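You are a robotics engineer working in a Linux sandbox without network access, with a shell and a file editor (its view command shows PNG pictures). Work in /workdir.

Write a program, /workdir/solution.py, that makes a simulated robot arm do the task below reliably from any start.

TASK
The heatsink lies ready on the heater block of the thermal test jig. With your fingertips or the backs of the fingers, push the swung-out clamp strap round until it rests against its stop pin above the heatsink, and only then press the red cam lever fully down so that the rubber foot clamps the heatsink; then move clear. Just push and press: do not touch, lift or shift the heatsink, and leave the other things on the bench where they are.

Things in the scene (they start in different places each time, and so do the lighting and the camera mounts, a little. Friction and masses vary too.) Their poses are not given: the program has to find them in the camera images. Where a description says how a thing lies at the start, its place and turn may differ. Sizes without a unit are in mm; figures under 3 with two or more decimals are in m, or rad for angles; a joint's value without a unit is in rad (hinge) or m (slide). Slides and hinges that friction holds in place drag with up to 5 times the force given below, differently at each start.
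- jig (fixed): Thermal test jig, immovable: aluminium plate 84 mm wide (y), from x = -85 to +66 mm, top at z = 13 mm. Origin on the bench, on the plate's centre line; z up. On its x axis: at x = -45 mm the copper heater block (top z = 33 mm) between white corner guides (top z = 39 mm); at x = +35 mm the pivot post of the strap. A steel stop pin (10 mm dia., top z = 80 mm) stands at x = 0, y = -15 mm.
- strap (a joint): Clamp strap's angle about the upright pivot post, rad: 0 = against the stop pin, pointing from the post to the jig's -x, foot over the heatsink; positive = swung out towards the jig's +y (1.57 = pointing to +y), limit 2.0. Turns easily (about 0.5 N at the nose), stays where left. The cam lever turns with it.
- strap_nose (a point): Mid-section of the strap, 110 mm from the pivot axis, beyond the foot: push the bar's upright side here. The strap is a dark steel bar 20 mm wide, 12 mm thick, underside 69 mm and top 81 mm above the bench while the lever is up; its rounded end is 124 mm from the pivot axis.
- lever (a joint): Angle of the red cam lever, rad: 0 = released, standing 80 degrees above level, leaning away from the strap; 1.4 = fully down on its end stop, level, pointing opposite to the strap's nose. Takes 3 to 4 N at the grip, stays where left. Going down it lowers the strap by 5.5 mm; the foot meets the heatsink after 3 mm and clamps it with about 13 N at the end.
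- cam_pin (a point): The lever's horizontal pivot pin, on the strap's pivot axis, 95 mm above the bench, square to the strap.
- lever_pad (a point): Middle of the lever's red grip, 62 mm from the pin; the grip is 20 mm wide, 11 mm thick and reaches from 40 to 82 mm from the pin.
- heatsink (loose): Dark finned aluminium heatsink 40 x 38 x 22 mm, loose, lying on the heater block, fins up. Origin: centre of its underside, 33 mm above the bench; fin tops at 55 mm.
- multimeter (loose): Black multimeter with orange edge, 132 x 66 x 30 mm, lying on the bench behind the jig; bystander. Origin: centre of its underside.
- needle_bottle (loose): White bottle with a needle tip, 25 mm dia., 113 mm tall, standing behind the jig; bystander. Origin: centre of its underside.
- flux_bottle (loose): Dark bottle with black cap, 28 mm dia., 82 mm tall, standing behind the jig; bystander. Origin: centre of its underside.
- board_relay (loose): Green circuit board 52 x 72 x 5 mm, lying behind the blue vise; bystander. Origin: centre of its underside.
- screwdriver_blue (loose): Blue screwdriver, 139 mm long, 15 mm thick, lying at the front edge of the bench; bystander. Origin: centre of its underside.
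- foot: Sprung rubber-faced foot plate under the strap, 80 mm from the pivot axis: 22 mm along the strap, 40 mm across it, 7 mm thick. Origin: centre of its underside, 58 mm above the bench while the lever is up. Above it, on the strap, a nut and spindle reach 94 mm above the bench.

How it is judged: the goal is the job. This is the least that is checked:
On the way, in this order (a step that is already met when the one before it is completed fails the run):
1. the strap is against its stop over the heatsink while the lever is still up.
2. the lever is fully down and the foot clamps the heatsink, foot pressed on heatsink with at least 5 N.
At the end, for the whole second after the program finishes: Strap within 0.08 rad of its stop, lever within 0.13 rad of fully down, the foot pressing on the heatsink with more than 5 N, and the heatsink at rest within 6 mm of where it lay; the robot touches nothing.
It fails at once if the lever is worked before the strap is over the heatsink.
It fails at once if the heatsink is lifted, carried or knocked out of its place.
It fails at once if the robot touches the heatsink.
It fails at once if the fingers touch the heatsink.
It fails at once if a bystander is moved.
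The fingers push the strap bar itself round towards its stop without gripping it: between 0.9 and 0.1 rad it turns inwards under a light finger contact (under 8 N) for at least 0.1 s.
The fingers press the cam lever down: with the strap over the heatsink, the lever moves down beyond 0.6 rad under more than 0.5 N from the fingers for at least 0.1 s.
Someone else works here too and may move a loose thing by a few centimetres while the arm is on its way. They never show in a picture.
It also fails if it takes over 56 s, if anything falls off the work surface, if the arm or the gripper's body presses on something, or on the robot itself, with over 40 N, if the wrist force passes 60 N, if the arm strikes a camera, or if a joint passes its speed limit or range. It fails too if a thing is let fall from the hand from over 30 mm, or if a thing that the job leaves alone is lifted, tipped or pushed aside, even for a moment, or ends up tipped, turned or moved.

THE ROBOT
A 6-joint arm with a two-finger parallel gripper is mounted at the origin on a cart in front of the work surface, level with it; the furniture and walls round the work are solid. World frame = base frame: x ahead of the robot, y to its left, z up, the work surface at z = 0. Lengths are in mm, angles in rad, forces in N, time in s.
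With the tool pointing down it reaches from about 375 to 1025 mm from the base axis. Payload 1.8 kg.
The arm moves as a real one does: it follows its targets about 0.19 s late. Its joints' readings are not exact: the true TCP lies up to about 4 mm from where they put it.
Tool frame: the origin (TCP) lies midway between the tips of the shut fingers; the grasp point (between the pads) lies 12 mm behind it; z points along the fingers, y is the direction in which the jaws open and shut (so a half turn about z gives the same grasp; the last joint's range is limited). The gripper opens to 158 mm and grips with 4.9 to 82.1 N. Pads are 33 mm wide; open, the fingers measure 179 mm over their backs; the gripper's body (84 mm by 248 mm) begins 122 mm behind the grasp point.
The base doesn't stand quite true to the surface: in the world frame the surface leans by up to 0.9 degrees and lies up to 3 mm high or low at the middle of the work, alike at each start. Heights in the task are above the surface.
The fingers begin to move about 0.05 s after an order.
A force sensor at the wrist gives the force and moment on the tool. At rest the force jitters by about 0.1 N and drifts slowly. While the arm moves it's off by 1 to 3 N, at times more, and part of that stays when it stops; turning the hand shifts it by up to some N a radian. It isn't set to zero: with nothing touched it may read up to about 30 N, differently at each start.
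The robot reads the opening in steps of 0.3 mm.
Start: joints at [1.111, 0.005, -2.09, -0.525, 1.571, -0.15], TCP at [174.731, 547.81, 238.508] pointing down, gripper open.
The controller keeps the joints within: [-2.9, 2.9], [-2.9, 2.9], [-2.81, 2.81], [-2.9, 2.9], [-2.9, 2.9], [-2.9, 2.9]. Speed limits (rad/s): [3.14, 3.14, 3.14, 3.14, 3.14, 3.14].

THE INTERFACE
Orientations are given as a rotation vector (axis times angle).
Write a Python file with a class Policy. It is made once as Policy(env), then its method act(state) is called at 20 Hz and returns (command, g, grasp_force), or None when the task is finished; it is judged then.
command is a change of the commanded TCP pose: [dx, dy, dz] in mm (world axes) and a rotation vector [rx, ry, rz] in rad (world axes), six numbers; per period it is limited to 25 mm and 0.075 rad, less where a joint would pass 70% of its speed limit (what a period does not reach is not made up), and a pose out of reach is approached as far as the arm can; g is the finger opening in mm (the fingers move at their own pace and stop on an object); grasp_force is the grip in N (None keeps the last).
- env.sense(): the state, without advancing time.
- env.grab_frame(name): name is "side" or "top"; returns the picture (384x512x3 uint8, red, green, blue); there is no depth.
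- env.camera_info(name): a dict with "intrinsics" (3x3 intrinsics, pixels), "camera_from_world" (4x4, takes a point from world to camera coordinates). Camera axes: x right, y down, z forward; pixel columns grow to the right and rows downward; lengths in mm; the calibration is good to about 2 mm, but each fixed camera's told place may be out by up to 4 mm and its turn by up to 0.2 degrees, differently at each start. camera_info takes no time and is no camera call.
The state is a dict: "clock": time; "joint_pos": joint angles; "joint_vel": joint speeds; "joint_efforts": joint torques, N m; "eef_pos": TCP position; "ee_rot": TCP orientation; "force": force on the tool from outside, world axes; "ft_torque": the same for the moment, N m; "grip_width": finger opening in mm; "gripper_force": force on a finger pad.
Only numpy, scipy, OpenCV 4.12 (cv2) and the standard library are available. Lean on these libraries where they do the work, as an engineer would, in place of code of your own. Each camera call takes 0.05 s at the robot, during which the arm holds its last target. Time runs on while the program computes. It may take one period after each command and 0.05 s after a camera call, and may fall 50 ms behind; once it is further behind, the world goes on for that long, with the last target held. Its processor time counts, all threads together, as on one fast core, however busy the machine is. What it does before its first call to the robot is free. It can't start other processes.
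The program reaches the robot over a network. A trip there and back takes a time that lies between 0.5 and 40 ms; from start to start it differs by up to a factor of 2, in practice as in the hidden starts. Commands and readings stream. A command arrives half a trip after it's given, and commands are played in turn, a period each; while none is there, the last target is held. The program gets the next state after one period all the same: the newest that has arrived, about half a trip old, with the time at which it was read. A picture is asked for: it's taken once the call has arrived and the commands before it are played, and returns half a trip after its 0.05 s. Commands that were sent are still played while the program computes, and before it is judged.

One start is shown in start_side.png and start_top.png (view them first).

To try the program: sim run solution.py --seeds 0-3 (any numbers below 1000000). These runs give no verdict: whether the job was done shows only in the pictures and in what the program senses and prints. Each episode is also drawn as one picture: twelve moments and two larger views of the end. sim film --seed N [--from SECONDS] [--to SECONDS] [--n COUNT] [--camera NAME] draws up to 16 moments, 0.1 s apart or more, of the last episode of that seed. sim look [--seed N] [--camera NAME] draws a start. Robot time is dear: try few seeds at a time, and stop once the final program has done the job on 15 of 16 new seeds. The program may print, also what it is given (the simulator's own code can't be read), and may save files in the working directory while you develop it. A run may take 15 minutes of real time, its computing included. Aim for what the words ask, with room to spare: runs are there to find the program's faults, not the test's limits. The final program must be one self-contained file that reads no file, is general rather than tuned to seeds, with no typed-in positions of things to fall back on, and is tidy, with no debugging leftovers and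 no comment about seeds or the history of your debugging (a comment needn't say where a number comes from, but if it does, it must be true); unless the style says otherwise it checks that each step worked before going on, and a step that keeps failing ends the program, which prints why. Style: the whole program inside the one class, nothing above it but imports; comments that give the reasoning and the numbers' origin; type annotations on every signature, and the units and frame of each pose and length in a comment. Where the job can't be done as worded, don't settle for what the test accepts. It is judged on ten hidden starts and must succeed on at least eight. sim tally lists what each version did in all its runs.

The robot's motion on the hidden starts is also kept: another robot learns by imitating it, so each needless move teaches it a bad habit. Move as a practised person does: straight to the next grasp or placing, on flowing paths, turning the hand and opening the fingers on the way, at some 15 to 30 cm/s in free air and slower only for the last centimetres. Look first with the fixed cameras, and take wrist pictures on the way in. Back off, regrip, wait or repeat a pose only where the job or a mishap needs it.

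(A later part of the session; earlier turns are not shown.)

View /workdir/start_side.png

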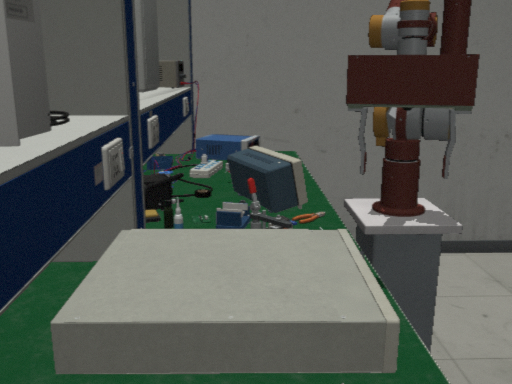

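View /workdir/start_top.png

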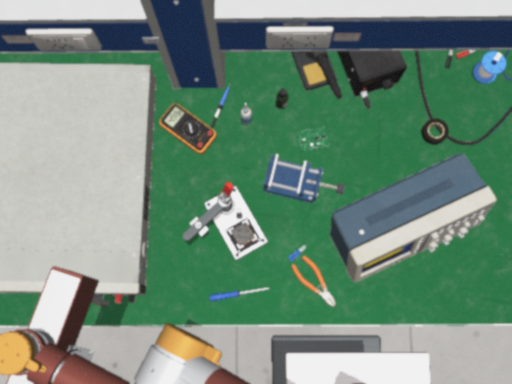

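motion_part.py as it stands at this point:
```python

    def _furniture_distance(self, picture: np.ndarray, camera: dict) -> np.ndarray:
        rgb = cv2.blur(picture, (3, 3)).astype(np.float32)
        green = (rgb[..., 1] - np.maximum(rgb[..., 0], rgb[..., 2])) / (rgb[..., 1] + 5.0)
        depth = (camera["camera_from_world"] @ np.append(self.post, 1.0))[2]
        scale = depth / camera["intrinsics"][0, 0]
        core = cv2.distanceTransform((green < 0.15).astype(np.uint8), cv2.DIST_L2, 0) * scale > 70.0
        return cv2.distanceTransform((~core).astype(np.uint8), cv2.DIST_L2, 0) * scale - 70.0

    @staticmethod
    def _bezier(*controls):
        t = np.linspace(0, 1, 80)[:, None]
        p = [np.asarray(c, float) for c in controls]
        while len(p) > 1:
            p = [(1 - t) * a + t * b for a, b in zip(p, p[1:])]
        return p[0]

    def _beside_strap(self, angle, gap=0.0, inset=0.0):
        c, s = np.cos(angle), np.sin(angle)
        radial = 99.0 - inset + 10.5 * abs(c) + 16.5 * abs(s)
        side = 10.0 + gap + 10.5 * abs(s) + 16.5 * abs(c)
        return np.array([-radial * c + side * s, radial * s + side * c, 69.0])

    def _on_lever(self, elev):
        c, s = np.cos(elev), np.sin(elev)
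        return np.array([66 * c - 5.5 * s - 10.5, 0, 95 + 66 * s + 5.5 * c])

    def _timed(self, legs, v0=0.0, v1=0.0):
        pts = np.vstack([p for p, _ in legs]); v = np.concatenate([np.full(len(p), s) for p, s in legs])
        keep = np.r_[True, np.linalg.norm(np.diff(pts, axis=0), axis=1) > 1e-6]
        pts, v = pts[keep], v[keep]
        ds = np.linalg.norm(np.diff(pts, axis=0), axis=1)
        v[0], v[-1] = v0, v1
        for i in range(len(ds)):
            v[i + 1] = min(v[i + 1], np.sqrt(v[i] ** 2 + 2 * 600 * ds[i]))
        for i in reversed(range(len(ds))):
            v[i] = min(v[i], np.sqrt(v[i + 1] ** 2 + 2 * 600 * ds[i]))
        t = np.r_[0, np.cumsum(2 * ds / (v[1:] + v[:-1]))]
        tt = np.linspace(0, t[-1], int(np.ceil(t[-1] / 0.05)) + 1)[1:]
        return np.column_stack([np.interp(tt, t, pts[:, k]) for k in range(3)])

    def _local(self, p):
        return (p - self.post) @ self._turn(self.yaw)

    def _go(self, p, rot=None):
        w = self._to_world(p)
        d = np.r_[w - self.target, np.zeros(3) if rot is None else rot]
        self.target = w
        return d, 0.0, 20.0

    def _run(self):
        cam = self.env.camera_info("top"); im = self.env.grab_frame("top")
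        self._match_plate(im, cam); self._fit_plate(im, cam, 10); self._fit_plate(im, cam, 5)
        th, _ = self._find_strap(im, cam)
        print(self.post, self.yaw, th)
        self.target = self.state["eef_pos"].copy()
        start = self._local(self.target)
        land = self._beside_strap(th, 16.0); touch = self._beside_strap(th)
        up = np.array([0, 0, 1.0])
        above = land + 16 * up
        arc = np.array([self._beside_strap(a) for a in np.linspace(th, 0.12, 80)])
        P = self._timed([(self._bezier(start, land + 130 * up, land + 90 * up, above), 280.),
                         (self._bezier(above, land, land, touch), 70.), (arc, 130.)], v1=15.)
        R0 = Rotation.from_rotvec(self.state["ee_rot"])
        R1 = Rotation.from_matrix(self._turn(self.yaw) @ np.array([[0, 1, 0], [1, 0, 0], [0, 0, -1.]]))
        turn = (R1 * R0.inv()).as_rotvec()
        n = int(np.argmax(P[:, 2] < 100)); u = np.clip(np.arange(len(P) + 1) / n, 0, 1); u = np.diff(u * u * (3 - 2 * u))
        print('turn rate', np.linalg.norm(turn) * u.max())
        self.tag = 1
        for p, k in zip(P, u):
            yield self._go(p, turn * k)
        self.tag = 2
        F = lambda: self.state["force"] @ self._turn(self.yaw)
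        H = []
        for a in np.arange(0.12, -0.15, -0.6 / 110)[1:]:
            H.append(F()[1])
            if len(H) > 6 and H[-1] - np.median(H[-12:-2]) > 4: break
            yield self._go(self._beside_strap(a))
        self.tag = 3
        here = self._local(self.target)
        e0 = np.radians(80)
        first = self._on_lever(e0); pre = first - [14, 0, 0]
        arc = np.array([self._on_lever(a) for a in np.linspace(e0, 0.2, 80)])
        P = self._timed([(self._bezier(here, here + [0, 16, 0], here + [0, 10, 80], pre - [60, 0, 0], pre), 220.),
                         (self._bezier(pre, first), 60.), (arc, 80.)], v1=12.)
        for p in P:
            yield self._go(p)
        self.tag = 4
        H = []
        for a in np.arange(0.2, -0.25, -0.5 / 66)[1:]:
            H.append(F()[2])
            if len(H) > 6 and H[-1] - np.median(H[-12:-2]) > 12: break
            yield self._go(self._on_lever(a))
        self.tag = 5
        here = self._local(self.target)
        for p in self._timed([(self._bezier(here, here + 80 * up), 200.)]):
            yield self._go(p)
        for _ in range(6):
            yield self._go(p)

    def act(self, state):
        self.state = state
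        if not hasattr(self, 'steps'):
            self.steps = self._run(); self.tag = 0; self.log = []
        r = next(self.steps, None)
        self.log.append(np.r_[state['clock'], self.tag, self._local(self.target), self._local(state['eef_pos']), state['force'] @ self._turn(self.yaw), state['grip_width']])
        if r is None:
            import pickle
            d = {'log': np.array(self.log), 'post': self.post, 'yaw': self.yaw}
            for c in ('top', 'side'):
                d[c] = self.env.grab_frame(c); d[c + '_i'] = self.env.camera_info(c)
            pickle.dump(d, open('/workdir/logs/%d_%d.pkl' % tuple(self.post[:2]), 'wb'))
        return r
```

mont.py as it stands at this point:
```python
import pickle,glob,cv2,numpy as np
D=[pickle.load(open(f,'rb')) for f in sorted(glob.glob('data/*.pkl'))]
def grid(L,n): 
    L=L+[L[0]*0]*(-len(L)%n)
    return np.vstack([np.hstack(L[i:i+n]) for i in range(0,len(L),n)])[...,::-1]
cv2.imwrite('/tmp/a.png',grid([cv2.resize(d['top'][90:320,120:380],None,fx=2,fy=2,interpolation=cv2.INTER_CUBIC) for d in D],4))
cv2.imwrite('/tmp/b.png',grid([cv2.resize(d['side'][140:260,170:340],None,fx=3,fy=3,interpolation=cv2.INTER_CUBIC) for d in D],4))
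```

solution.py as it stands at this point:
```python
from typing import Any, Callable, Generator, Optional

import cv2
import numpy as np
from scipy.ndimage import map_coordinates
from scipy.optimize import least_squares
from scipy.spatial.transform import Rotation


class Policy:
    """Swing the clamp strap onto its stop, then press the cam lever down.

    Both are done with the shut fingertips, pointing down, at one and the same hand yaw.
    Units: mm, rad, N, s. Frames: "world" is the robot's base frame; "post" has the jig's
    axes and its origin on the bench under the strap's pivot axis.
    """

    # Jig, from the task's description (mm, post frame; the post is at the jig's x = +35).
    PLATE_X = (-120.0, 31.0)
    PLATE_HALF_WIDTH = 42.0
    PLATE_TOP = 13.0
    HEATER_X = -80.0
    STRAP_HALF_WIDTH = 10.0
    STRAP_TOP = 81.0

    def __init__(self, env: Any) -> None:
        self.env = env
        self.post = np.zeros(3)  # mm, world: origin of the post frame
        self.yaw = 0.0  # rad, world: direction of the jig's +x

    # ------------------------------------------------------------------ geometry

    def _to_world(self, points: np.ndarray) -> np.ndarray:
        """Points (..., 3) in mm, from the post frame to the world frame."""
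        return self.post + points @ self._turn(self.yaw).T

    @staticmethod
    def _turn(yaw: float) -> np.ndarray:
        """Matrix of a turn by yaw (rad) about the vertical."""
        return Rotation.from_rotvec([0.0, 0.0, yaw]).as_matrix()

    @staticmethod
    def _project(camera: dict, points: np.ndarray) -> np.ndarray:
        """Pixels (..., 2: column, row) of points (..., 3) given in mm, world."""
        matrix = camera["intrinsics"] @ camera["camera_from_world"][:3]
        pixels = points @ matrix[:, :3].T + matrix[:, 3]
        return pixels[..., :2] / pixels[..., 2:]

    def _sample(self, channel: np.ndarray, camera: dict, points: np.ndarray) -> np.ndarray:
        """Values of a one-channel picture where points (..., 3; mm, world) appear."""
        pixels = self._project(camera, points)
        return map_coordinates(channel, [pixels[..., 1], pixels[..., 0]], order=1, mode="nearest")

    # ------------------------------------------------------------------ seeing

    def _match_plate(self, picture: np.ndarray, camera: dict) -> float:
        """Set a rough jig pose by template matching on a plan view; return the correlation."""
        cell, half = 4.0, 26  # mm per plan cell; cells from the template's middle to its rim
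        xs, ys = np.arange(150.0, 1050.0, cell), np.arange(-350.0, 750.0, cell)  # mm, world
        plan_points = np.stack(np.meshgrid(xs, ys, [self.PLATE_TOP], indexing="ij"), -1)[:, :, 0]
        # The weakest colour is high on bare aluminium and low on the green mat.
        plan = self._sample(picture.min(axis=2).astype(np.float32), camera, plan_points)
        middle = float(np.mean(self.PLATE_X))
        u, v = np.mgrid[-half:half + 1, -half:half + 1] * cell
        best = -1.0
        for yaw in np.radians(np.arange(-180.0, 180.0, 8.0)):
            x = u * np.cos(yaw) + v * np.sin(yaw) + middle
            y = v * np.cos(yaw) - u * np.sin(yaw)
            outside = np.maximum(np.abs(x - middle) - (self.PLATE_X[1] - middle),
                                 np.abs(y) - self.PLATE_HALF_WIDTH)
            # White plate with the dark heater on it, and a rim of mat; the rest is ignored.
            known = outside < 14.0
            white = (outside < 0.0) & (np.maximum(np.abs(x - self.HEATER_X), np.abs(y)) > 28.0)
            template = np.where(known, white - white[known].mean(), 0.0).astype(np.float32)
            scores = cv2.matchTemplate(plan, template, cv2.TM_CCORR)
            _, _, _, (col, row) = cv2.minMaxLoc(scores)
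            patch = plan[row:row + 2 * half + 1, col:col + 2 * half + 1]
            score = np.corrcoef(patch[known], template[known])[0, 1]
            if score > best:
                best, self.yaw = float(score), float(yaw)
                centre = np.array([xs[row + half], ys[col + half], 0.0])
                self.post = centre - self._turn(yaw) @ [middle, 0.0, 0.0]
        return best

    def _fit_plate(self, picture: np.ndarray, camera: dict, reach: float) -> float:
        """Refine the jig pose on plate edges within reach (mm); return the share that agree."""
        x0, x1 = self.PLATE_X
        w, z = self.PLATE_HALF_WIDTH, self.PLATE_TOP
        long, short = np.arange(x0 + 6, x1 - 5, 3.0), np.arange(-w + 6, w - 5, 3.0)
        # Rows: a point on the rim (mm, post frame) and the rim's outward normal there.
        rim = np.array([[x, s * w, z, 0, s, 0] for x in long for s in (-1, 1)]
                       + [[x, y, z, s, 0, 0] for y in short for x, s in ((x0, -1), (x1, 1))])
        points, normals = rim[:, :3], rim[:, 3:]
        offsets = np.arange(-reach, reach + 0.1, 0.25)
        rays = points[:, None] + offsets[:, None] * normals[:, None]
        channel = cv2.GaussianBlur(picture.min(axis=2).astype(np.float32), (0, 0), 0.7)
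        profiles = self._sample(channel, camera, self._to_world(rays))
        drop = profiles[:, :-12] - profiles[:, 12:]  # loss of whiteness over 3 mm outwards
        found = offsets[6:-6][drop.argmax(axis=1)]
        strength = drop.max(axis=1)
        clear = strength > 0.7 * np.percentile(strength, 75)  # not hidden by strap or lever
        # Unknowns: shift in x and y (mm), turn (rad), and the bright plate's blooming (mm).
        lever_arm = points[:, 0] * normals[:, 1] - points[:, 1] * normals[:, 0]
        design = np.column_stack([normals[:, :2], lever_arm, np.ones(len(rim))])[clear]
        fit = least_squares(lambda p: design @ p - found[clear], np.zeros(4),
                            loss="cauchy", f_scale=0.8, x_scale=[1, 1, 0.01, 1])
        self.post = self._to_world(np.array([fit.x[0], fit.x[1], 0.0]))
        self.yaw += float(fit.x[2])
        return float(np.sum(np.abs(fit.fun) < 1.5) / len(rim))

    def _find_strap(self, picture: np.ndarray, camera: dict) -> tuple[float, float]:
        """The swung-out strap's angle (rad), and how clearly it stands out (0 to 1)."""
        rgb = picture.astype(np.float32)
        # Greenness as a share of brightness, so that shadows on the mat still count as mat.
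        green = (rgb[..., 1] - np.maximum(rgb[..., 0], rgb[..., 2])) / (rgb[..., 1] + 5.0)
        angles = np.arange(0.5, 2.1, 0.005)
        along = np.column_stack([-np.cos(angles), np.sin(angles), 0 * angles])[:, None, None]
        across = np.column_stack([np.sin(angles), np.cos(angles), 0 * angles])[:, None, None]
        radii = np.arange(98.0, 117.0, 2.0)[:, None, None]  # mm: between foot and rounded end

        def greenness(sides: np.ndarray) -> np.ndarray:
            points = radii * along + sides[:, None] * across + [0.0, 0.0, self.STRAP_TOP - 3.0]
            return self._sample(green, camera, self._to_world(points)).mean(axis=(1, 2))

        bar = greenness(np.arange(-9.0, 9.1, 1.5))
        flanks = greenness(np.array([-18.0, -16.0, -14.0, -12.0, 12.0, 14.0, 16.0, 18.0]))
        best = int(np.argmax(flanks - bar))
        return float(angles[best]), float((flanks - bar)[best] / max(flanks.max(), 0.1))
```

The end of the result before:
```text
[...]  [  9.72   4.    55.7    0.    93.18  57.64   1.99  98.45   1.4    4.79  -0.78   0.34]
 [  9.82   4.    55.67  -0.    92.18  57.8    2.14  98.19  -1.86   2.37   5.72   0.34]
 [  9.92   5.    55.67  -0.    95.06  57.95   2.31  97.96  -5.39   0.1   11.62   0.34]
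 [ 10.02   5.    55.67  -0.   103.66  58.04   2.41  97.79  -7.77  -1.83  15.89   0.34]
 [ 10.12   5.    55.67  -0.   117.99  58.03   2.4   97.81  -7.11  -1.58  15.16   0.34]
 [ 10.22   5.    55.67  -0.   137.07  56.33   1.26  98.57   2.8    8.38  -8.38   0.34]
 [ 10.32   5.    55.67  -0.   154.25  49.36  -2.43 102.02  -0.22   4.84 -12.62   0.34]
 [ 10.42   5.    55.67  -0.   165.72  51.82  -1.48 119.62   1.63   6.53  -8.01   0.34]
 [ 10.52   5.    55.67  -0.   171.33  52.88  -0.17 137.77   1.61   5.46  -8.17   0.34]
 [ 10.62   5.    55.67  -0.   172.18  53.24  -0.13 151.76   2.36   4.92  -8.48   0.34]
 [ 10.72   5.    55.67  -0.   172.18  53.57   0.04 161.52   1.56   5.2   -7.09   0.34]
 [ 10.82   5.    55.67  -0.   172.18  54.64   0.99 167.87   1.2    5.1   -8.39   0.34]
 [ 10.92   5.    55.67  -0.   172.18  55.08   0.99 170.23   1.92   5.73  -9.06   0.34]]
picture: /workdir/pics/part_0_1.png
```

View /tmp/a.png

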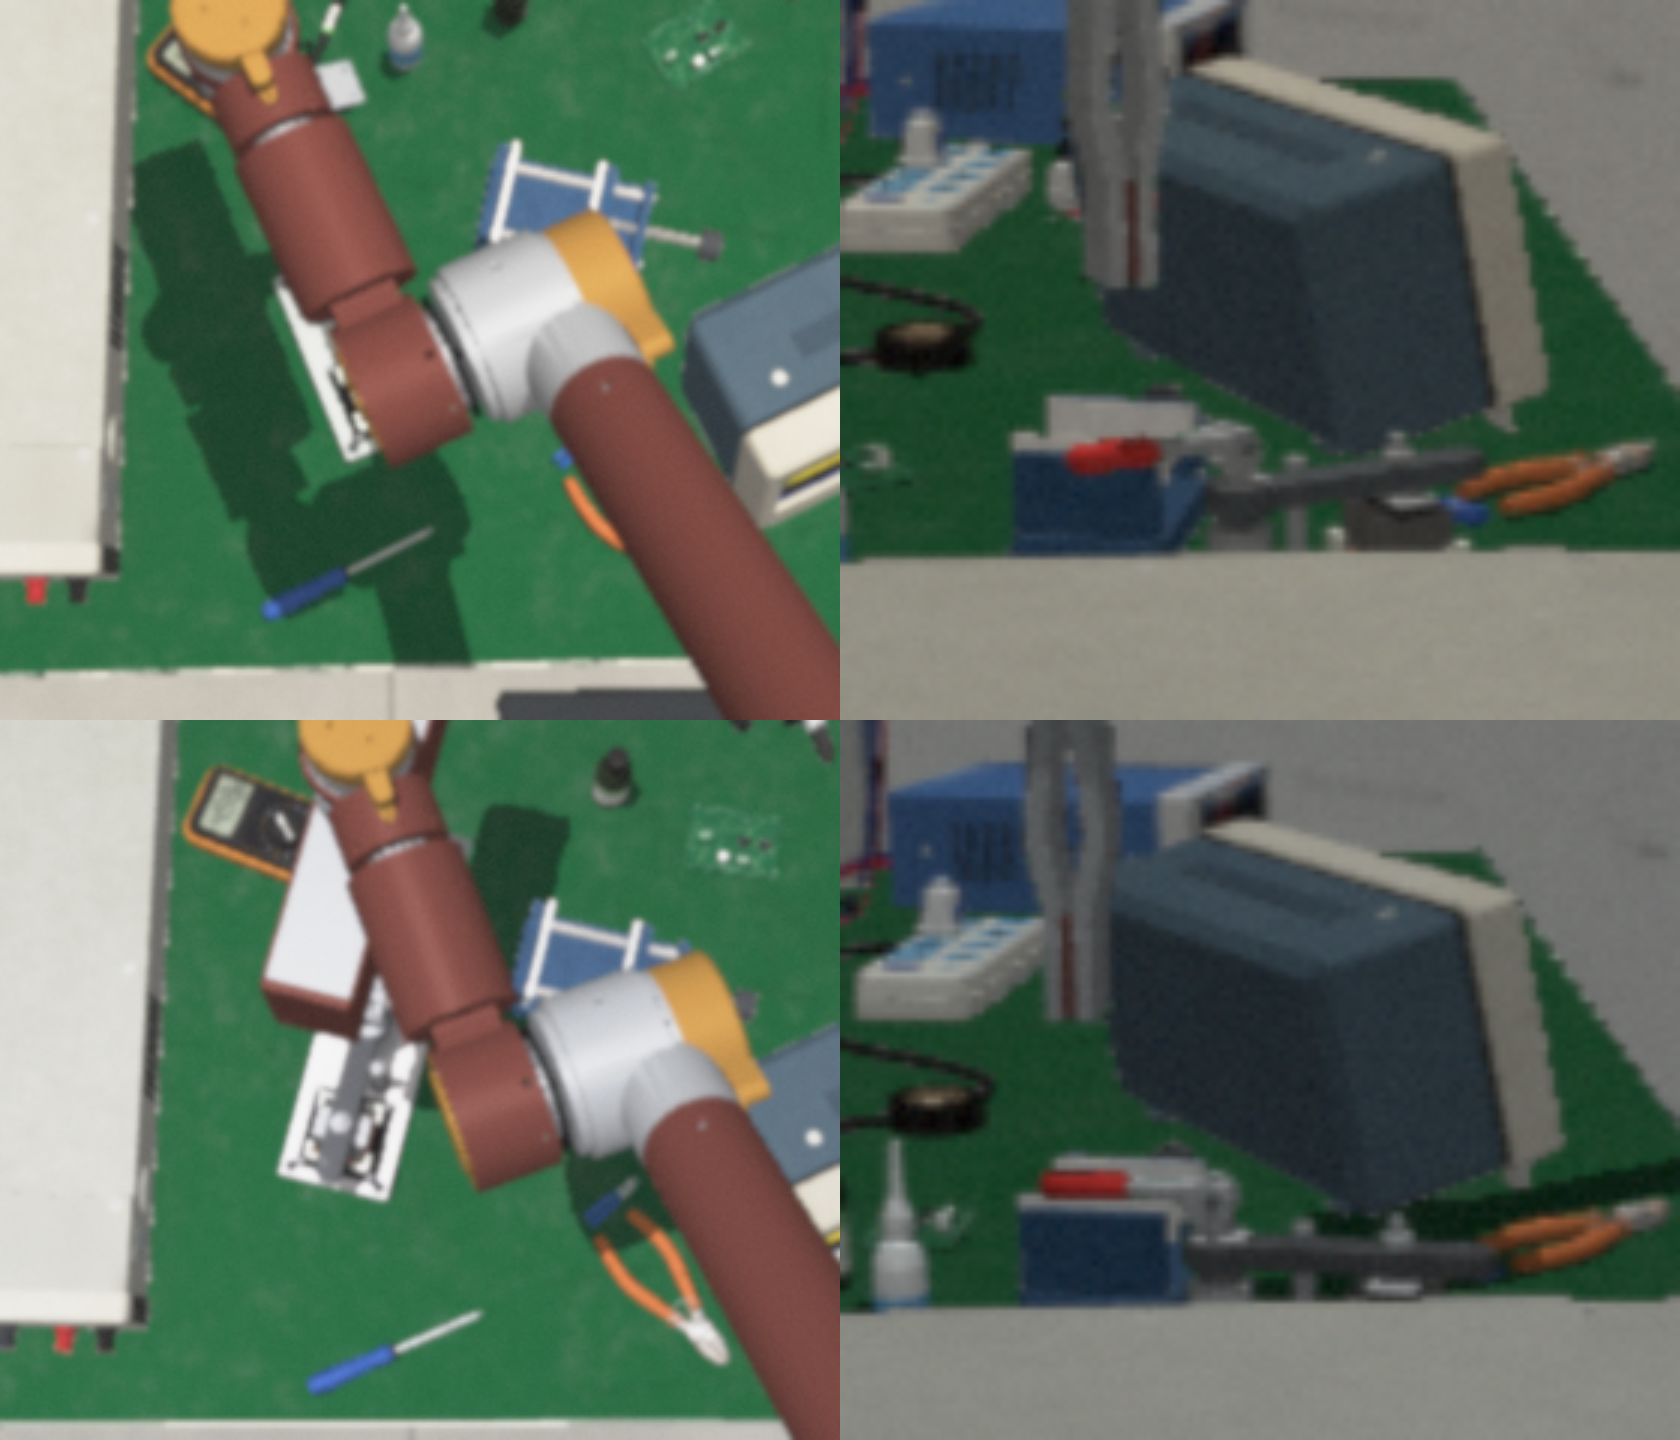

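```bash
cd /workdir; cat > solution.py <<'E'
from typing import Any, Generator, Optional

import cv2
import numpy as np
from scipy.interpolate import BPoly
from scipy.ndimage import map_coordinates
from scipy.optimize import least_squares
from scipy.spatial.transform import Rotation


class Policy:
    """Swing the clamp strap onto its stop pin, press the cam lever down, and move clear.

    One top picture gives the jig's pose and the strap's angle. Both pushes are made with the
    shut fingertips pointing down, at one hand yaw: jaw axis along the jig, so that the 33 mm
    wide tips lie across the lever's 20 mm grip. Camera and arm disagree by some millimetres,
    so each push ends by touch, and counts only if the stop is felt where it should be.

    Units: mm, rad, N, s. Frames: "world" is the robot's base frame; "post" has the jig's axes
    and its origin on the bench under the strap's pivot axis (the jig's x = +35 mm).
    """

    Command = tuple[np.ndarray, float, float]  # TCP step (mm, rad; world), opening mm, grip N
    Step = Generator[Command, None, bool]  # gives a command per period, then its outcome
    Leg = tuple[np.ndarray, float]  # TCP points (n, 3; mm, post frame), top speed in mm/s

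    # The jig, from the task's description (mm, post frame).
    PLATE_X = (-120.0, 31.0)
    PLATE_HALF_WIDTH = 42.0
    PLATE_TOP = 13.0
    HEATER_X = -80.0
    STRAP_HALF_WIDTH = 10.0
    STRAP_TOP = 81.0
    CAM_PIN_Z = 95.0
    GRIP_HALF_THICKNESS = 5.5
    LEVER_RAISED = np.radians(80.0)  # rad above level

    # Half sizes of the shut fingertips (mm): along the jaw axis, (179 - 158) / 2, and across.
    TIP_HALF_THICKNESS = 10.5
    TIP_HALF_WIDTH = 16.5

    # Where the tips push (mm, post frame).
    PUSH_Z = 69.0  # level with the bar's underside: 4 mm over the foot, 14 mm over the fins
    PUSH_RADIUS = 99.0  # the tips' inner edge: 8 mm beyond the foot, so they span the nose
    PRESS_RADIUS = 66.0  # the tips' leading edge: once the lever is level they lie mid-grip

    # Allowances (mm) for the disagreement of camera and arm, each told to be some 4 mm out.
    STANDOFF = 15.0  # gap at which the tips arrive beside the strap or behind the lever
    CLEARANCE = 14.0  # gap kept to tall furniture
    CREEP_GAP = 7.0  # the slow feel for a stop begins this far before it
    STOP_WINDOW = 12.0  # a stop felt further than this from its place is something else

    PERIOD = 0.05  # s
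    FREE_SPEED = 270.0  # mm/s
    ACCELERATION = 700.0  # mm/s^2
    TURN_RATE = 1.2  # rad/s, safely under the 0.075 rad that one period allows
    GRIP_FORCE = 20.0  # N, holds the empty jaws together while they push
    ATTEMPTS = 3
    UP = np.array([0.0, 0.0, 1.0])
    # mm, world: the first reading lies this far short of the start pose that the arm holds.
    START_SAG = np.array([0.9, 1.9, 1.4])

    def __init__(self, env: Any) -> None:
        self.env = env
        self.state: dict = {}
        self.job = self._do_job()
        self.post = np.zeros(3)  # mm, world: origin of the post frame
        self.yaw = 0.0  # rad, world: direction of the jig's +x
        self.strap_angle = 0.0  # rad from the stop, as first seen
        self.inset = 0.0  # mm by which the push starts nearer the post, to miss furniture
        self.target = np.zeros(3)  # mm, post frame: the commanded TCP
        self.turn_left = np.zeros(3)  # rad, world: rotation vector not yet commanded

    def act(self, state: dict) -> Optional[Command]:
        """The next command, or None when the job is over."""
        self.state = state
        return next(self.job, None)

    # ------------------------------------------------------------------ the job

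    def _do_job(self) -> Generator[Command, None, None]:
        """Look, push the strap, press the lever; give up at a step that keeps failing."""
        if not any(self._look() for _ in range(self.ATTEMPTS)):
            print("Stopped: could not find the jig with its strap swung out.")
            return
        self.target = self._to_post(self.state["eef_pos"] + self.START_SAG)
        # Tool z down and tool y along the jig's +x.
        hand = self._turn(self.yaw) @ np.array([[0, 1, 0], [1, 0, 0], [0, 0, -1]])
        now = Rotation.from_rotvec(self.state["ee_rot"])
        self.turn_left = (Rotation.from_matrix(hand) * now.inv()).as_rotvec()

        for step, aim in ((self._push_strap, "the strap against its stop pin"),
                          (self._press_lever, "the lever down on its end stop")):
            for attempt in range(self.ATTEMPTS):
                if (yield from step(attempt)):
                    break
                print(f"Did not feel {aim}; the tips ended at {self._tip().round()} mm.")
                yield from self._move_clear(self.CAM_PIN_Z + 105.0)  # over the raised lever
            else:
                print(f"Stopped: {self.ATTEMPTS} attempts did not bring {aim}.")
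                return
        if (yield from self._move_clear(self.CAM_PIN_Z + 75.0)):
            print("Done: strap on its stop, lever down, hand clear.")
        else:
            print("Stopped: the heatsink is clamped, but the hand did not rise clear.")

    def _push_strap(self, attempt: int) -> Step:
        """Come down beside the nose and sweep it round; True if the stop pin is felt.

        A failed sweep leaves the strap no further out than it was, so a repeat needs no new
        picture; it lands a little wider in case the tips came down on the bar.
        """
        landing = self._beside_strap(self.strap_angle, self.STANDOFF + 5.0 * attempt)
        above = landing + 16.0 * self.UP
        angles = np.linspace(self.strap_angle, self.CREEP_GAP / self.PUSH_RADIUS, 80)
        sweep = np.array([self._beside_strap(angle, 0.0) for angle in angles])
        stop = self._beside_strap(0.0, 0.0)
        inwards = np.array([0.0, -1.0, 0.0])
        # The flight stays high and ends upright, so it passes over the lever and the furniture.
        legs = [(self._curve(self.target, landing + 135.0 * self.UP, landing + 95.0 * self.UP,
                             above), self.FREE_SPEED),
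                (self._curve(above, landing, landing, sweep[0]), 70.0),
                (sweep, 140.0),
                (self._curve(sweep[-1], stop + (self.STOP_WINDOW + 5.0) * inwards), 18.0)]
        # The strap drags with 2.5 N at most, and the moving sensor is off by up to 3 N.
        return (yield from self._push_to_stop(legs, stop, inwards, rise=3.5, limit=15.0))

    def _press_lever(self, attempt: int) -> Step:
        """Go behind the grip and follow its arc down; True if the end stop is felt."""
        elevations = np.linspace(self.LEVER_RAISED, self.CREEP_GAP / self.PRESS_RADIUS, 80)
        arc = np.array([self._on_lever(elevation) for elevation in elevations])
        behind = arc[0] - [self.STANDOFF, 0.0, 0.0]
        stop = self._on_lever(0.0)
        here = self._unload()
        # Coming from the strap, the tips leave it sideways first, or they would rub up its side.
        away = [here + [0.0, 32.0, 0.0], here + [0.0, 24.0, 80.0]] if attempt == 0 else [
            behind + [-50.0, 0.0, 70.0]]
        legs = [(self._curve(here, *away, behind - [50.0, 0.0, 0.0], behind), 220.0),
                (self._curve(behind, arc[0]), 70.0),
                (arc, 90.0),
                (self._curve(arc[-1], stop - (self.STOP_WINDOW + 5.0) * self.UP), 13.0)]
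        # The lever may drag with 20 N; the limit leaves room for overshoot below the wrist's 60 N.
        return (yield from self._push_to_stop(legs, stop, -self.UP, rise=7.0, limit=38.0))

    def _move_clear(self, height: float) -> Step:
        """Rise straight to height (mm, post frame); True once the arm is nearly there."""
        here = self._unload()
        top = np.array([here[0], here[1], max(height, here[2] + 20.0)])
        for point in self._schedule([(self._curve(here, top), 200.0)]):
            yield self._command(point)
        for _ in range(round(1.0 / self.PERIOD)):
            if self._tip()[2] > top[2] - 20.0:
                return True
            yield self._command(top)
        return False

    # ------------------------------------------------------------------ moving

    def _push_to_stop(self, legs: list[Leg], stop: np.ndarray, direction: np.ndarray,
                      rise: float, limit: float) -> Step:
        """Follow legs until something holds the tips; True if that is the expected stop.

        stop is the TCP there (mm) and direction the push's unit vector, both in the post frame.
        A stop shows as a stall while the force against the push grows by rise (N) over its
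        recent level, which takes out drag and sensor offset. Any force limit (N) away from
        the move's usual reading ends the move too.
        """
        points = self._schedule(legs)
        # Any turn of the hand is eased in and out, and is over before the tips go down.
        periods = max(1, round(0.8 * len(self._schedule(legs[:1]))))
        eased = np.clip(np.arange(len(points) + 1) / periods, 0.0, 1.0)
        turns = np.diff(eased ** 2 * (3.0 - 2.0 * eased))[:, None] * self.turn_left
        forces, travel = [], []  # N and mm along the push, post frame
        for point, turn in zip(points, turns):
            forces.append(self.state["force"] @ self._turn(self.yaw))
            travel.append(self._tip() @ direction)
            if len(forces) > 16:  # the first 0.8 s only supply the reference readings
                offset = self._tip() - stop
                at_stop = (abs(offset @ direction) < self.STOP_WINDOW
                           and np.linalg.norm(offset) < 2.0 * self.STOP_WINDOW)
                growth = (np.median(forces[-15:-3], axis=0) - forces[-1]) @ direction
                stalled = travel[-1] - travel[-3] < self.PERIOD * legs[-1][1]  # half speed
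                if at_stop and stalled and growth > rise:
                    return True
                if np.linalg.norm(forces[-1] - np.median(forces, axis=0)) > limit:
                    return bool(at_stop)
            self.turn_left = self.turn_left - turn
            yield self._command(point, turn)
        return False

    def _schedule(self, legs: list[Leg]) -> np.ndarray:
        """One TCP target per period (n, 3; mm, post frame) along legs, from rest to rest."""
        points = np.vstack([leg for leg, _ in legs])
        limits = np.concatenate([np.full(len(leg), speed) for leg, speed in legs])
        lengths = np.r_[0.0, np.cumsum(np.linalg.norm(np.diff(points, axis=0), axis=1))]
        # Easing peaks at 1.5 times the mean rate, and the turn takes 0.8 of the first leg.
        turn_time = 1.5 * np.linalg.norm(self.turn_left) / (0.8 * self.TURN_RATE)
        first = len(legs[0][0])
        limits[:first] = min(limits[0], lengths[first - 1] / max(turn_time, self.PERIOD))
        along = np.linspace(0.0, lengths[-1], int(4.0 * lengths[-1]) + 3)  # every 0.25 mm
        squared = np.interp(along, lengths, limits) ** 2
        squared[[0, -1]] = 0.0
        # v^2 may change by 2 a per mm: a running minimum from either end enforces that.
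        gain = 2.0 * self.ACCELERATION * along
        speeding = np.minimum.accumulate(squared - gain) + gain
        braking = np.minimum.accumulate((squared + gain)[::-1])[::-1] - gain
        speeds = np.sqrt(np.minimum(speeding, braking).clip(0.0))
        times = np.r_[0.0, np.cumsum(2.0 * np.diff(along) / (speeds[1:] + speeds[:-1]))]
        reached = np.interp(np.arange(self.PERIOD, times[-1] + self.PERIOD, self.PERIOD),
                            times, along)
        return np.column_stack([np.interp(reached, lengths, axis) for axis in points.T])

    def _command(self, point: np.ndarray, turn: Optional[np.ndarray] = None) -> Command:
        """Step the target towards point (mm, post frame) and turn it (rad, world), jaws shut."""
        step = point - self.target
        step *= min(1.0, 20.0 / max(np.linalg.norm(step), 1e-9))  # within the 25 mm allowed
        self.target = self.target + step
        rotation = np.zeros(3) if turn is None else turn
        return np.r_[self._turn(self.yaw) @ step, rotation], 0.0, self.GRIP_FORCE

    def _unload(self) -> np.ndarray:
        """Where a move after a contact starts (mm, post frame).

        The target has run on into the obstacle while the arm lagged; starting from the tips'
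        own place drops that lead, and with it the force, in the first period.
        """
        return self._tip()

    # ------------------------------------------------------------------ geometry

    def _beside_strap(self, angle: float, gap: float) -> np.ndarray:
        """TCP (mm, post frame) with the tips gap (mm) outside the strap at angle (rad)."""
        cos, sin = np.cos(angle), np.sin(angle)
        # Any inset fades out late in the swing, so the push always ends on the nose.
        inset = self.inset * np.clip((angle - 0.2) / 0.5, 0.0, 1.0)
        # The hand does not turn with the strap, so the tips' extent depends on the angle.
        radial = (self.PUSH_RADIUS - inset
                  + self.TIP_HALF_THICKNESS * abs(cos) + self.TIP_HALF_WIDTH * abs(sin))
        side = (self.STRAP_HALF_WIDTH + gap
                + self.TIP_HALF_THICKNESS * abs(sin) + self.TIP_HALF_WIDTH * abs(cos))
        return np.array([side * sin - radial * cos, side * cos + radial * sin, self.PUSH_Z])

    def _on_lever(self, elevation: float) -> np.ndarray:
        """TCP (mm, post frame) with the tips' leading edge on the grip at elevation (rad)."""
        cos, sin = np.cos(elevation), np.sin(elevation)
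        x = self.PRESS_RADIUS * cos - self.GRIP_HALF_THICKNESS * sin - self.TIP_HALF_THICKNESS
        z = self.PRESS_RADIUS * sin + self.GRIP_HALF_THICKNESS * cos + self.CAM_PIN_Z
        # The lever turns with the strap: drifting 4 mm to +y on the way down makes the tips'
        # friction hold the strap against its pin rather than draw it off.
        y = 2.0 - 4.0 * elevation / self.LEVER_RAISED
        return np.array([x, y, z])

    def _tip(self) -> np.ndarray:
        """The measured TCP (mm, post frame)."""
        return self._to_post(self.state["eef_pos"])

    def _to_post(self, points: np.ndarray) -> np.ndarray:
        """Points (..., 3; mm) from the world frame to the post frame."""
        return (points - self.post) @ self._turn(self.yaw)

    def _to_world(self, points: np.ndarray) -> np.ndarray:
        """Points (..., 3; mm) from the post frame to the world frame."""
        return self.post + points @ self._turn(self.yaw).T

    @staticmethod
    def _turn(yaw: float) -> np.ndarray:
        """Matrix of a turn by yaw (rad) about the vertical."""
        return Rotation.from_rotvec([0.0, 0.0, yaw]).as_matrix()

    @staticmethod
    def _curve(*controls: np.ndarray) -> np.ndarray:
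        """Points (n, 3) on the Bezier curve with these control points, in their unit and frame."""
        return BPoly(np.array(controls)[:, None], [0.0, 1.0])(np.linspace(0.0, 1.0, 100))

    # ------------------------------------------------------------------ seeing

    def _look(self) -> bool:
        """Measure jig, strap and free room in one top picture; False if any fit is poor."""
        camera = self.env.camera_info("top")
        rgb = self.env.grab_frame("top").astype(np.float32)
        # The weakest colour is high on bare aluminium and low on the green mat.
        white = rgb.min(axis=2)
        # Greenness is a share of brightness, so that shadows on the mat still count as mat.
        green = (rgb[..., 1] - np.maximum(rgb[..., 0], rgb[..., 2])) / (rgb[..., 1] + 5.0)
        # The floors lie well under what a true jig gives: about 0.7, 0.8 and 0.9.
        if self._match_plate(white, camera) < 0.5:
            return False
        self._fit_plate(white, camera, 10.0)
        if self._fit_plate(white, camera, 5.0) < 0.35 or self._find_strap(green, camera) < 0.4:
            return False
        self._choose_inset(green, camera)
        return True

    def _match_plate(self, white: np.ndarray, camera: dict) -> float:
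        """Set a rough jig pose by template matching on a plan view; return the correlation."""
        cell, half = 4.0, 26  # mm per plan cell; cells from the template's middle to its rim
        # The part of the bench that the camera sees and the arm reaches (mm, world).
        xs, ys = np.arange(150.0, 1050.0, cell), np.arange(-350.0, 750.0, cell)
        grid = np.stack(np.meshgrid(xs, ys, [self.PLATE_TOP], indexing="ij"), -1)[:, :, 0]
        plan = self._sample(white, camera, grid)
        middle = float(np.mean(self.PLATE_X))
        u, v = np.mgrid[-half:half + 1, -half:half + 1] * cell
        best = -1.0
        for yaw in np.radians(np.arange(-180.0, 180.0, 8.0)):
            x = u * np.cos(yaw) + v * np.sin(yaw) + middle
            y = v * np.cos(yaw) - u * np.sin(yaw)
            outside = np.maximum(np.abs(x - middle) - (self.PLATE_X[1] - middle),
                                 np.abs(y) - self.PLATE_HALF_WIDTH)
            # The bright plate, the dark heater (some 56 mm square) that tells its ends apart,
            # and a 14 mm rim of mat; all else is ignored.
            known = outside < 14.0
            bright = (outside < 0.0) & (np.maximum(np.abs(x - self.HEATER_X), np.abs(y)) > 28.0)
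            template = np.where(known, bright - bright[known].mean(), 0.0).astype(np.float32)
            _, _, _, (col, row) = cv2.minMaxLoc(cv2.matchTemplate(plan, template, cv2.TM_CCORR))
            patch = plan[row:row + 2 * half + 1, col:col + 2 * half + 1]
            score = np.corrcoef(patch[known], template[known])[0, 1]
            if score > best:
                best, self.yaw = float(score), float(yaw)
                centre = np.array([xs[row + half], ys[col + half], 0.0])
                self.post = centre - self._turn(yaw) @ [middle, 0.0, 0.0]
        return best

    def _fit_plate(self, white: np.ndarray, camera: dict, reach: float) -> float:
        """Refine the jig pose on plate edges within reach (mm); return the share that agree."""
        x0, x1 = self.PLATE_X
        w, z = self.PLATE_HALF_WIDTH, self.PLATE_TOP
        lengthwise, crosswise = np.arange(x0 + 6, x1 - 5, 3.0), np.arange(-w + 6, w - 5, 3.0)
        # Rows: a point on the rim (mm, post frame) and the rim's outward normal there.
        rim = np.array([[x, s * w, z, 0, s, 0] for x in lengthwise for s in (-1, 1)]
                       + [[x, y, z, s, 0, 0] for y in crosswise for x, s in ((x0, -1), (x1, 1))])
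        points, normals = rim[:, :3], rim[:, 3:]
        offsets = np.arange(-reach, reach + 0.1, 0.25)  # mm outwards
        rays = points[:, None] + offsets[:, None] * normals[:, None]
        profiles = self._sample(cv2.GaussianBlur(white, (0, 0), 0.7), camera, self._to_world(rays))
        drop = profiles[:, :-12] - profiles[:, 12:]  # loss of whiteness over 3 mm
        strength = drop.max(axis=1)
        clear = strength >= 0.5 * np.percentile(strength, 75)  # not hidden by strap or lever
        found = offsets[6:-6][drop.argmax(axis=1)][clear]
        # Unknowns: shift in x and y (mm), turn (rad), and the bright plate's blooming (mm).
        moment_arm = points[:, 0] * normals[:, 1] - points[:, 1] * normals[:, 0]
        design = np.column_stack([normals[:, :2], moment_arm, np.ones(len(rim))])[clear]

        def misfit(unknowns: np.ndarray) -> np.ndarray:
            return design @ unknowns - found

        fit = least_squares(misfit, np.zeros(4), loss="cauchy", f_scale=0.8,
                            x_scale=[1.0, 1.0, 0.01, 1.0])
        self.post = self._to_world(np.array([fit.x[0], fit.x[1], 0.0]))
        self.yaw += float(fit.x[2])
        return float(np.sum(np.abs(fit.fun) < 1.5) / len(rim))

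    def _find_strap(self, green: np.ndarray, camera: dict) -> float:
        """Set the strap's angle; return how clearly its nose stands out from the mat (0 to 1)."""
        angles = np.arange(0.5, 2.1, 0.005)  # rad: from where the nose leaves the plate
        along = np.column_stack([-np.cos(angles), np.sin(angles), 0 * angles])[:, None, None]
        across = np.column_stack([np.sin(angles), np.cos(angles), 0 * angles])[:, None, None]
        radii = np.arange(98.0, 117.0, 2.0)[:, None, None]  # mm: between foot and rounded end

        def greenness(sides: np.ndarray) -> np.ndarray:
            """Mean per angle on lines at sides (mm) from the bar's centre line."""
            points = radii * along + sides[:, None] * across + (self.STRAP_TOP - 3.0) * self.UP
            return self._sample(green, camera, self._to_world(points)).mean(axis=(1, 2))

        flanks = greenness(np.array([-18.0, -16.0, -14.0, -12.0, 12.0, 14.0, 16.0, 18.0]))
        contrast = flanks - greenness(np.arange(-9.0, 9.1, 1.5))
        self.strap_angle = float(angles[contrast.argmax()])
        return float(contrast.max() / max(flanks.max(), 0.1))

    def _choose_inset(self, green: np.ndarray, camera: dict) -> None:
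        """Move the start of the push along the bar just enough to keep clear of furniture.

        The nose can end close to an instrument case that stands taller than the tips are
        held. Furniture is whatever is not mat and holds a 140 mm disc, as the jig does not.
        """
        radius = 70.0  # mm
        depth = (camera["camera_from_world"] @ np.append(self.post, 1.0))[2]
        scale = depth / camera["intrinsics"][0, 0]  # mm per pixel on the bench
        covered = (cv2.blur(green, (3, 3)) < 0.15).astype(np.uint8)
        thin = cv2.distanceTransform(covered, cv2.DIST_L2, cv2.DIST_MASK_PRECISE) * scale < radius
        room = cv2.distanceTransform(thin.astype(np.uint8), cv2.DIST_L2,
                                     cv2.DIST_MASK_PRECISE) * scale - radius  # mm
        # The tips' corners, dropped to the bench, where the furniture's outline is seen.
        corners = np.array([[x * self.TIP_HALF_THICKNESS, y * self.TIP_HALF_WIDTH, -self.PUSH_Z]
                            for x in (-1, 1) for y in (-1, 1)])
        for self.inset in np.arange(0.0, 30.0, 2.0):
            path = [self._beside_strap(self.strap_angle, self.STANDOFF)]
            path += [self._beside_strap(a, 0.0) for a in np.linspace(self.strap_angle, 0.0, 20)]
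            outline = self._to_world(np.array(path)[:, None] + corners)
            if self._sample(room, camera, outline).min() >= self.CLEARANCE:
                return

    @staticmethod
    def _sample(channel: np.ndarray, camera: dict, points: np.ndarray) -> np.ndarray:
        """Values of a one-channel picture where points (..., 3; mm, world) appear in it."""
        matrix = camera["intrinsics"] @ camera["camera_from_world"][:3]
        col, row, depth = np.moveaxis(points @ matrix[:, :3].T + matrix[:, 3], -1, 0)
        return map_coordinates(channel, [row / depth, col / depth], order=1, mode="nearest")
E
cat > devtail.py <<'E'


Base = Policy
class Policy(Base):
    """Logs, then parks the arm so the top camera can check the result."""
    def _look(s):
        s.first = {c: s.env.grab_frame(c) for c in ('top',)}
        return super()._look()
    def _push_to_stop(s, legs, stop, *a, **k):
        s.tag += 1
        r = yield from super()._push_to_stop(legs, stop, *a, **k)
        print('  t %.2f' % s.state['clock'], r, 'tip-stop', (s._tip() - stop).round(1))
        s.tag += 1
        return r
    def _do_job(s):
        s.tag = 0; s.log = []
        for c in super()._do_job():
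            st = s.state
            s.log.append(np.r_[st['clock'], s.tag, s.target, s._tip(), st['force'] @ s._turn(s.yaw), st['grip_width'], np.linalg.norm(c[0][3:])])
            yield c
        print('  post', s.post.round(), 'yaw', round(np.degrees(s.yaw)), 'strap', round(s.strap_angle, 2), 'inset', s.inset, 'T', round(s.state['clock'], 2))
        import pickle
        d = dict(log=np.array(s.log), post=s.post, yaw=s.yaw, first=s.first, th=s.strap_angle)
        d['side'] = s.env.grab_frame('side')
        for p in s._schedule([(s._curve(s.target, s.target + [0, 0, 120], s._to_post(np.array([200, 520, 280.]))), 350.)]):
            yield s._command(p)
        for _ in range(4): yield s._command(p)
        d['top'] = s.env.grab_frame('top')
        for c in ('top', 'side'): d[c + '_i'] = s.env.camera_info(c)
        pickle.dump(d, open('/workdir/logs/%d_%d.pkl' % tuple(s.post[:2].round()), 'wb'))
E
cat > ana.py <<'E'
import pickle,glob,numpy as np,cv2,os
from solution import Policy
L=[]
for f in sorted(glob.glob('logs/*'),key=os.path.getmtime):
    d=pickle.load(open(f,'rb'));p=Policy(None);p.post=d['post'];p.yaw=d['yaw'];l=d['log']
    xs=np.arange(-135,95,.5);ys=np.arange(-50,50,.5)
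    def plan(im,z): 
        G=p._to_world(np.stack(np.meshgrid(xs,-ys,[z]),-1)[:,:,0]);return np.dstack([p._sample(im[...,k].astype('f4'),d['top_i'],G) for k in(2,1,0)]).astype('u1')
    v=plan(d['top'],73.);g=v.astype('f4').min(2)
    # nut / bar centre line
    sel=(xs>-120)&(xs<-108);pr=g[:,sel].mean(1)
    v2=plan(d['top'],95.);r=v2.astype('f4');red=(r[...,2]>1.8*r[...,1])&(r[...,2]>90);red[:,xs<20]=0
    yy,xx=np.nonzero(red)
    for y in(-10,10): cv2.line(v,(20,int((50-y)*2)),(270,int((50-y)*2)),(0,255,255),1)
    sp=d['side_i']['intrinsics']@d['side_i']['camera_from_world'][:3];q=sp@np.r_[p._to_world(np.array([61,0,95.])),1];q=q[:2]/q[2]
    s=d['side'].astype('f4');m=(s[...,0]>2*s[...,1])&(s[...,0]>60)&(s[...,1]<1.5*s[...,2]+5);Y,X=np.nonzero(m);k=np.hypot(X-q[0],Y-q[1])<14
    F=l[:,8:11];t=l[:,1];b=np.median(F[t==1],0);sw=(t==1)&(l[:,7]<75)&(l[:,6]>40)
    pre=np.median(F[(t==3)&(l[:,5]<-20)&(l[:,7]>100)],0)
    print(f[5:],'grip y %.1f ang %.3f xmax %.0f | side dz %.1f'%(-ys[yy].mean(),np.arctan2(ys[yy].mean(),xs[xx].mean()),xs[xx].max(),-(Y[k].mean()-q[1])*2.55),
      '| strapF %.1f minz %.1f leverdrag %.1f peak %.1f turn %.3f'%(np.linalg.norm(F[(t<4)&(l[:,5]<-95)]-b,axis=1).max(),l[t==1,7].min(),np.median(np.linalg.norm(F[(t==3)&(l[:,5]>25)&(l[:,7]>110)]-pre,axis=1)),np.linalg.norm(F[t>=3]-pre,axis=1).max(),l[:,12].max()))
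    cv2.putText(v,f[5:-4],(300,20),0,.5,(255,255,255))
    c=q.astype(int);L.append(np.hstack([v,cv2.resize(d['side'][c[1]-25:c[1]+25,c[0]-25:c[0]+85,::-1],None,fx=4,fy=4)]))
L=L[-16:];L+=[L[0]*0]*(len(L)%2)
cv2.imwrite('/tmp/a.png',np.vstack([np.hstack(L[i:i+2]) for i in range(0,len(L),2)]))
E
rm logs/*; cat solution.py devtail.py > dev.py; for s in 111 106 125 121; do sim run dev.py --seeds $s; done; python ana.py
```

View /tmp/a.png

```text
seed 111: ran (11.42 s)
  peaks (forces smoothed over 0.04 s; joint_speed as a share of its limit): {'wrist_N': 25.33, 'joint_speed': 0.43}
  printed:
      t 4.19 True tip-stop [1.2 3.6 0.1]
      t 7.49 True tip-stop [ 1.9 -0.  -2.2]
    Done: strap on its stop, lever down, hand clear.
      post [422. 339.   0.] yaw 41 strap 1.63 inset 18.0 T 8.19
seed 111 drawn, picture: /workdir/pics/film_11_111.png
1 run
seed 106: ran (12.22 s)
  peaks (forces smoothed over 0.04 s; joint_speed as a share of its limit): {'wrist_N': 25.5, 'joint_speed': 0.42}
  printed:
      t 5.14 True tip-stop [ 0.8 -0.3 -0.3]
      t 8.34 True tip-stop [ 0.6 -0.2 -2.3]
    Done: strap on its stop, lever down, hand clear.
      post [415. 301.   0.] yaw 70 strap 1.58 inset 0.0 T 9.04
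seed 106 drawn, picture: /workdir/pics/film_12_106.png
1 run
seed 125: ran (12.35 s)
  peaks (forces smoothed over 0.04 s; joint_speed as a share of its limit): {'wrist_N': 23.63, 'joint_speed': 0.2}
  printed:
      t 4.79 True tip-stop [0.1 0.2 0.2]
      t 8.09 True tip-stop [ 0.9  1.6 -2.2]
    Done: strap on its stop, lever down, hand clear.
      post [520. 307.   0.] yaw -22 strap 1.57 inset 0.0 T 8.79
seed 125 drawn, picture: /workdir/pics/film_13_125.png
1 run
seed 121: ran (11.62 s)
  peaks (forces smoothed over 0.04 s; joint_speed as a share of its limit): {'wrist_N': 20.35, 'joint_speed': 0.37}
  printed:
      t 4.19 True tip-stop [1.2 3.2 0.4]
      t 7.44 True tip-stop [ 1.4  0.6 -1.9]
    Done: strap on its stop, lever down, hand clear.
      post [523. 333.   0.] yaw 28 strap 1.44 inset 16.0 T 8.14
seed 121 drawn, picture: /workdir/pics/film_14_121.png
1 run
422_339.pkl grip y 0.1 ang -0.001 xmax 82 | side dz 1.9 | strapF 8.7 minz 67.3 leverdrag 3.8 peak 26.2 turn 0.051
415_301.pkl grip y -0.2 ang 0.003 xmax 81 | side dz 1.3 | strapF 16.9 minz 68.5 leverdrag 3.7 peak 26.8 turn 0.055
520_307.pkl grip y 0.6 ang -0.010 xmax 82 | side dz 1.8 | strapF 19.6 minz 66.4 leverdrag 3.9 peak 24.6 turn 0.003
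523_333.pkl grip y -2.8 ang 0.043 xmax 94 | side dz -4.1 | strapF 8.5 minz 67.3 leverdrag 3.0 peak 20.8 turn 0.038
```

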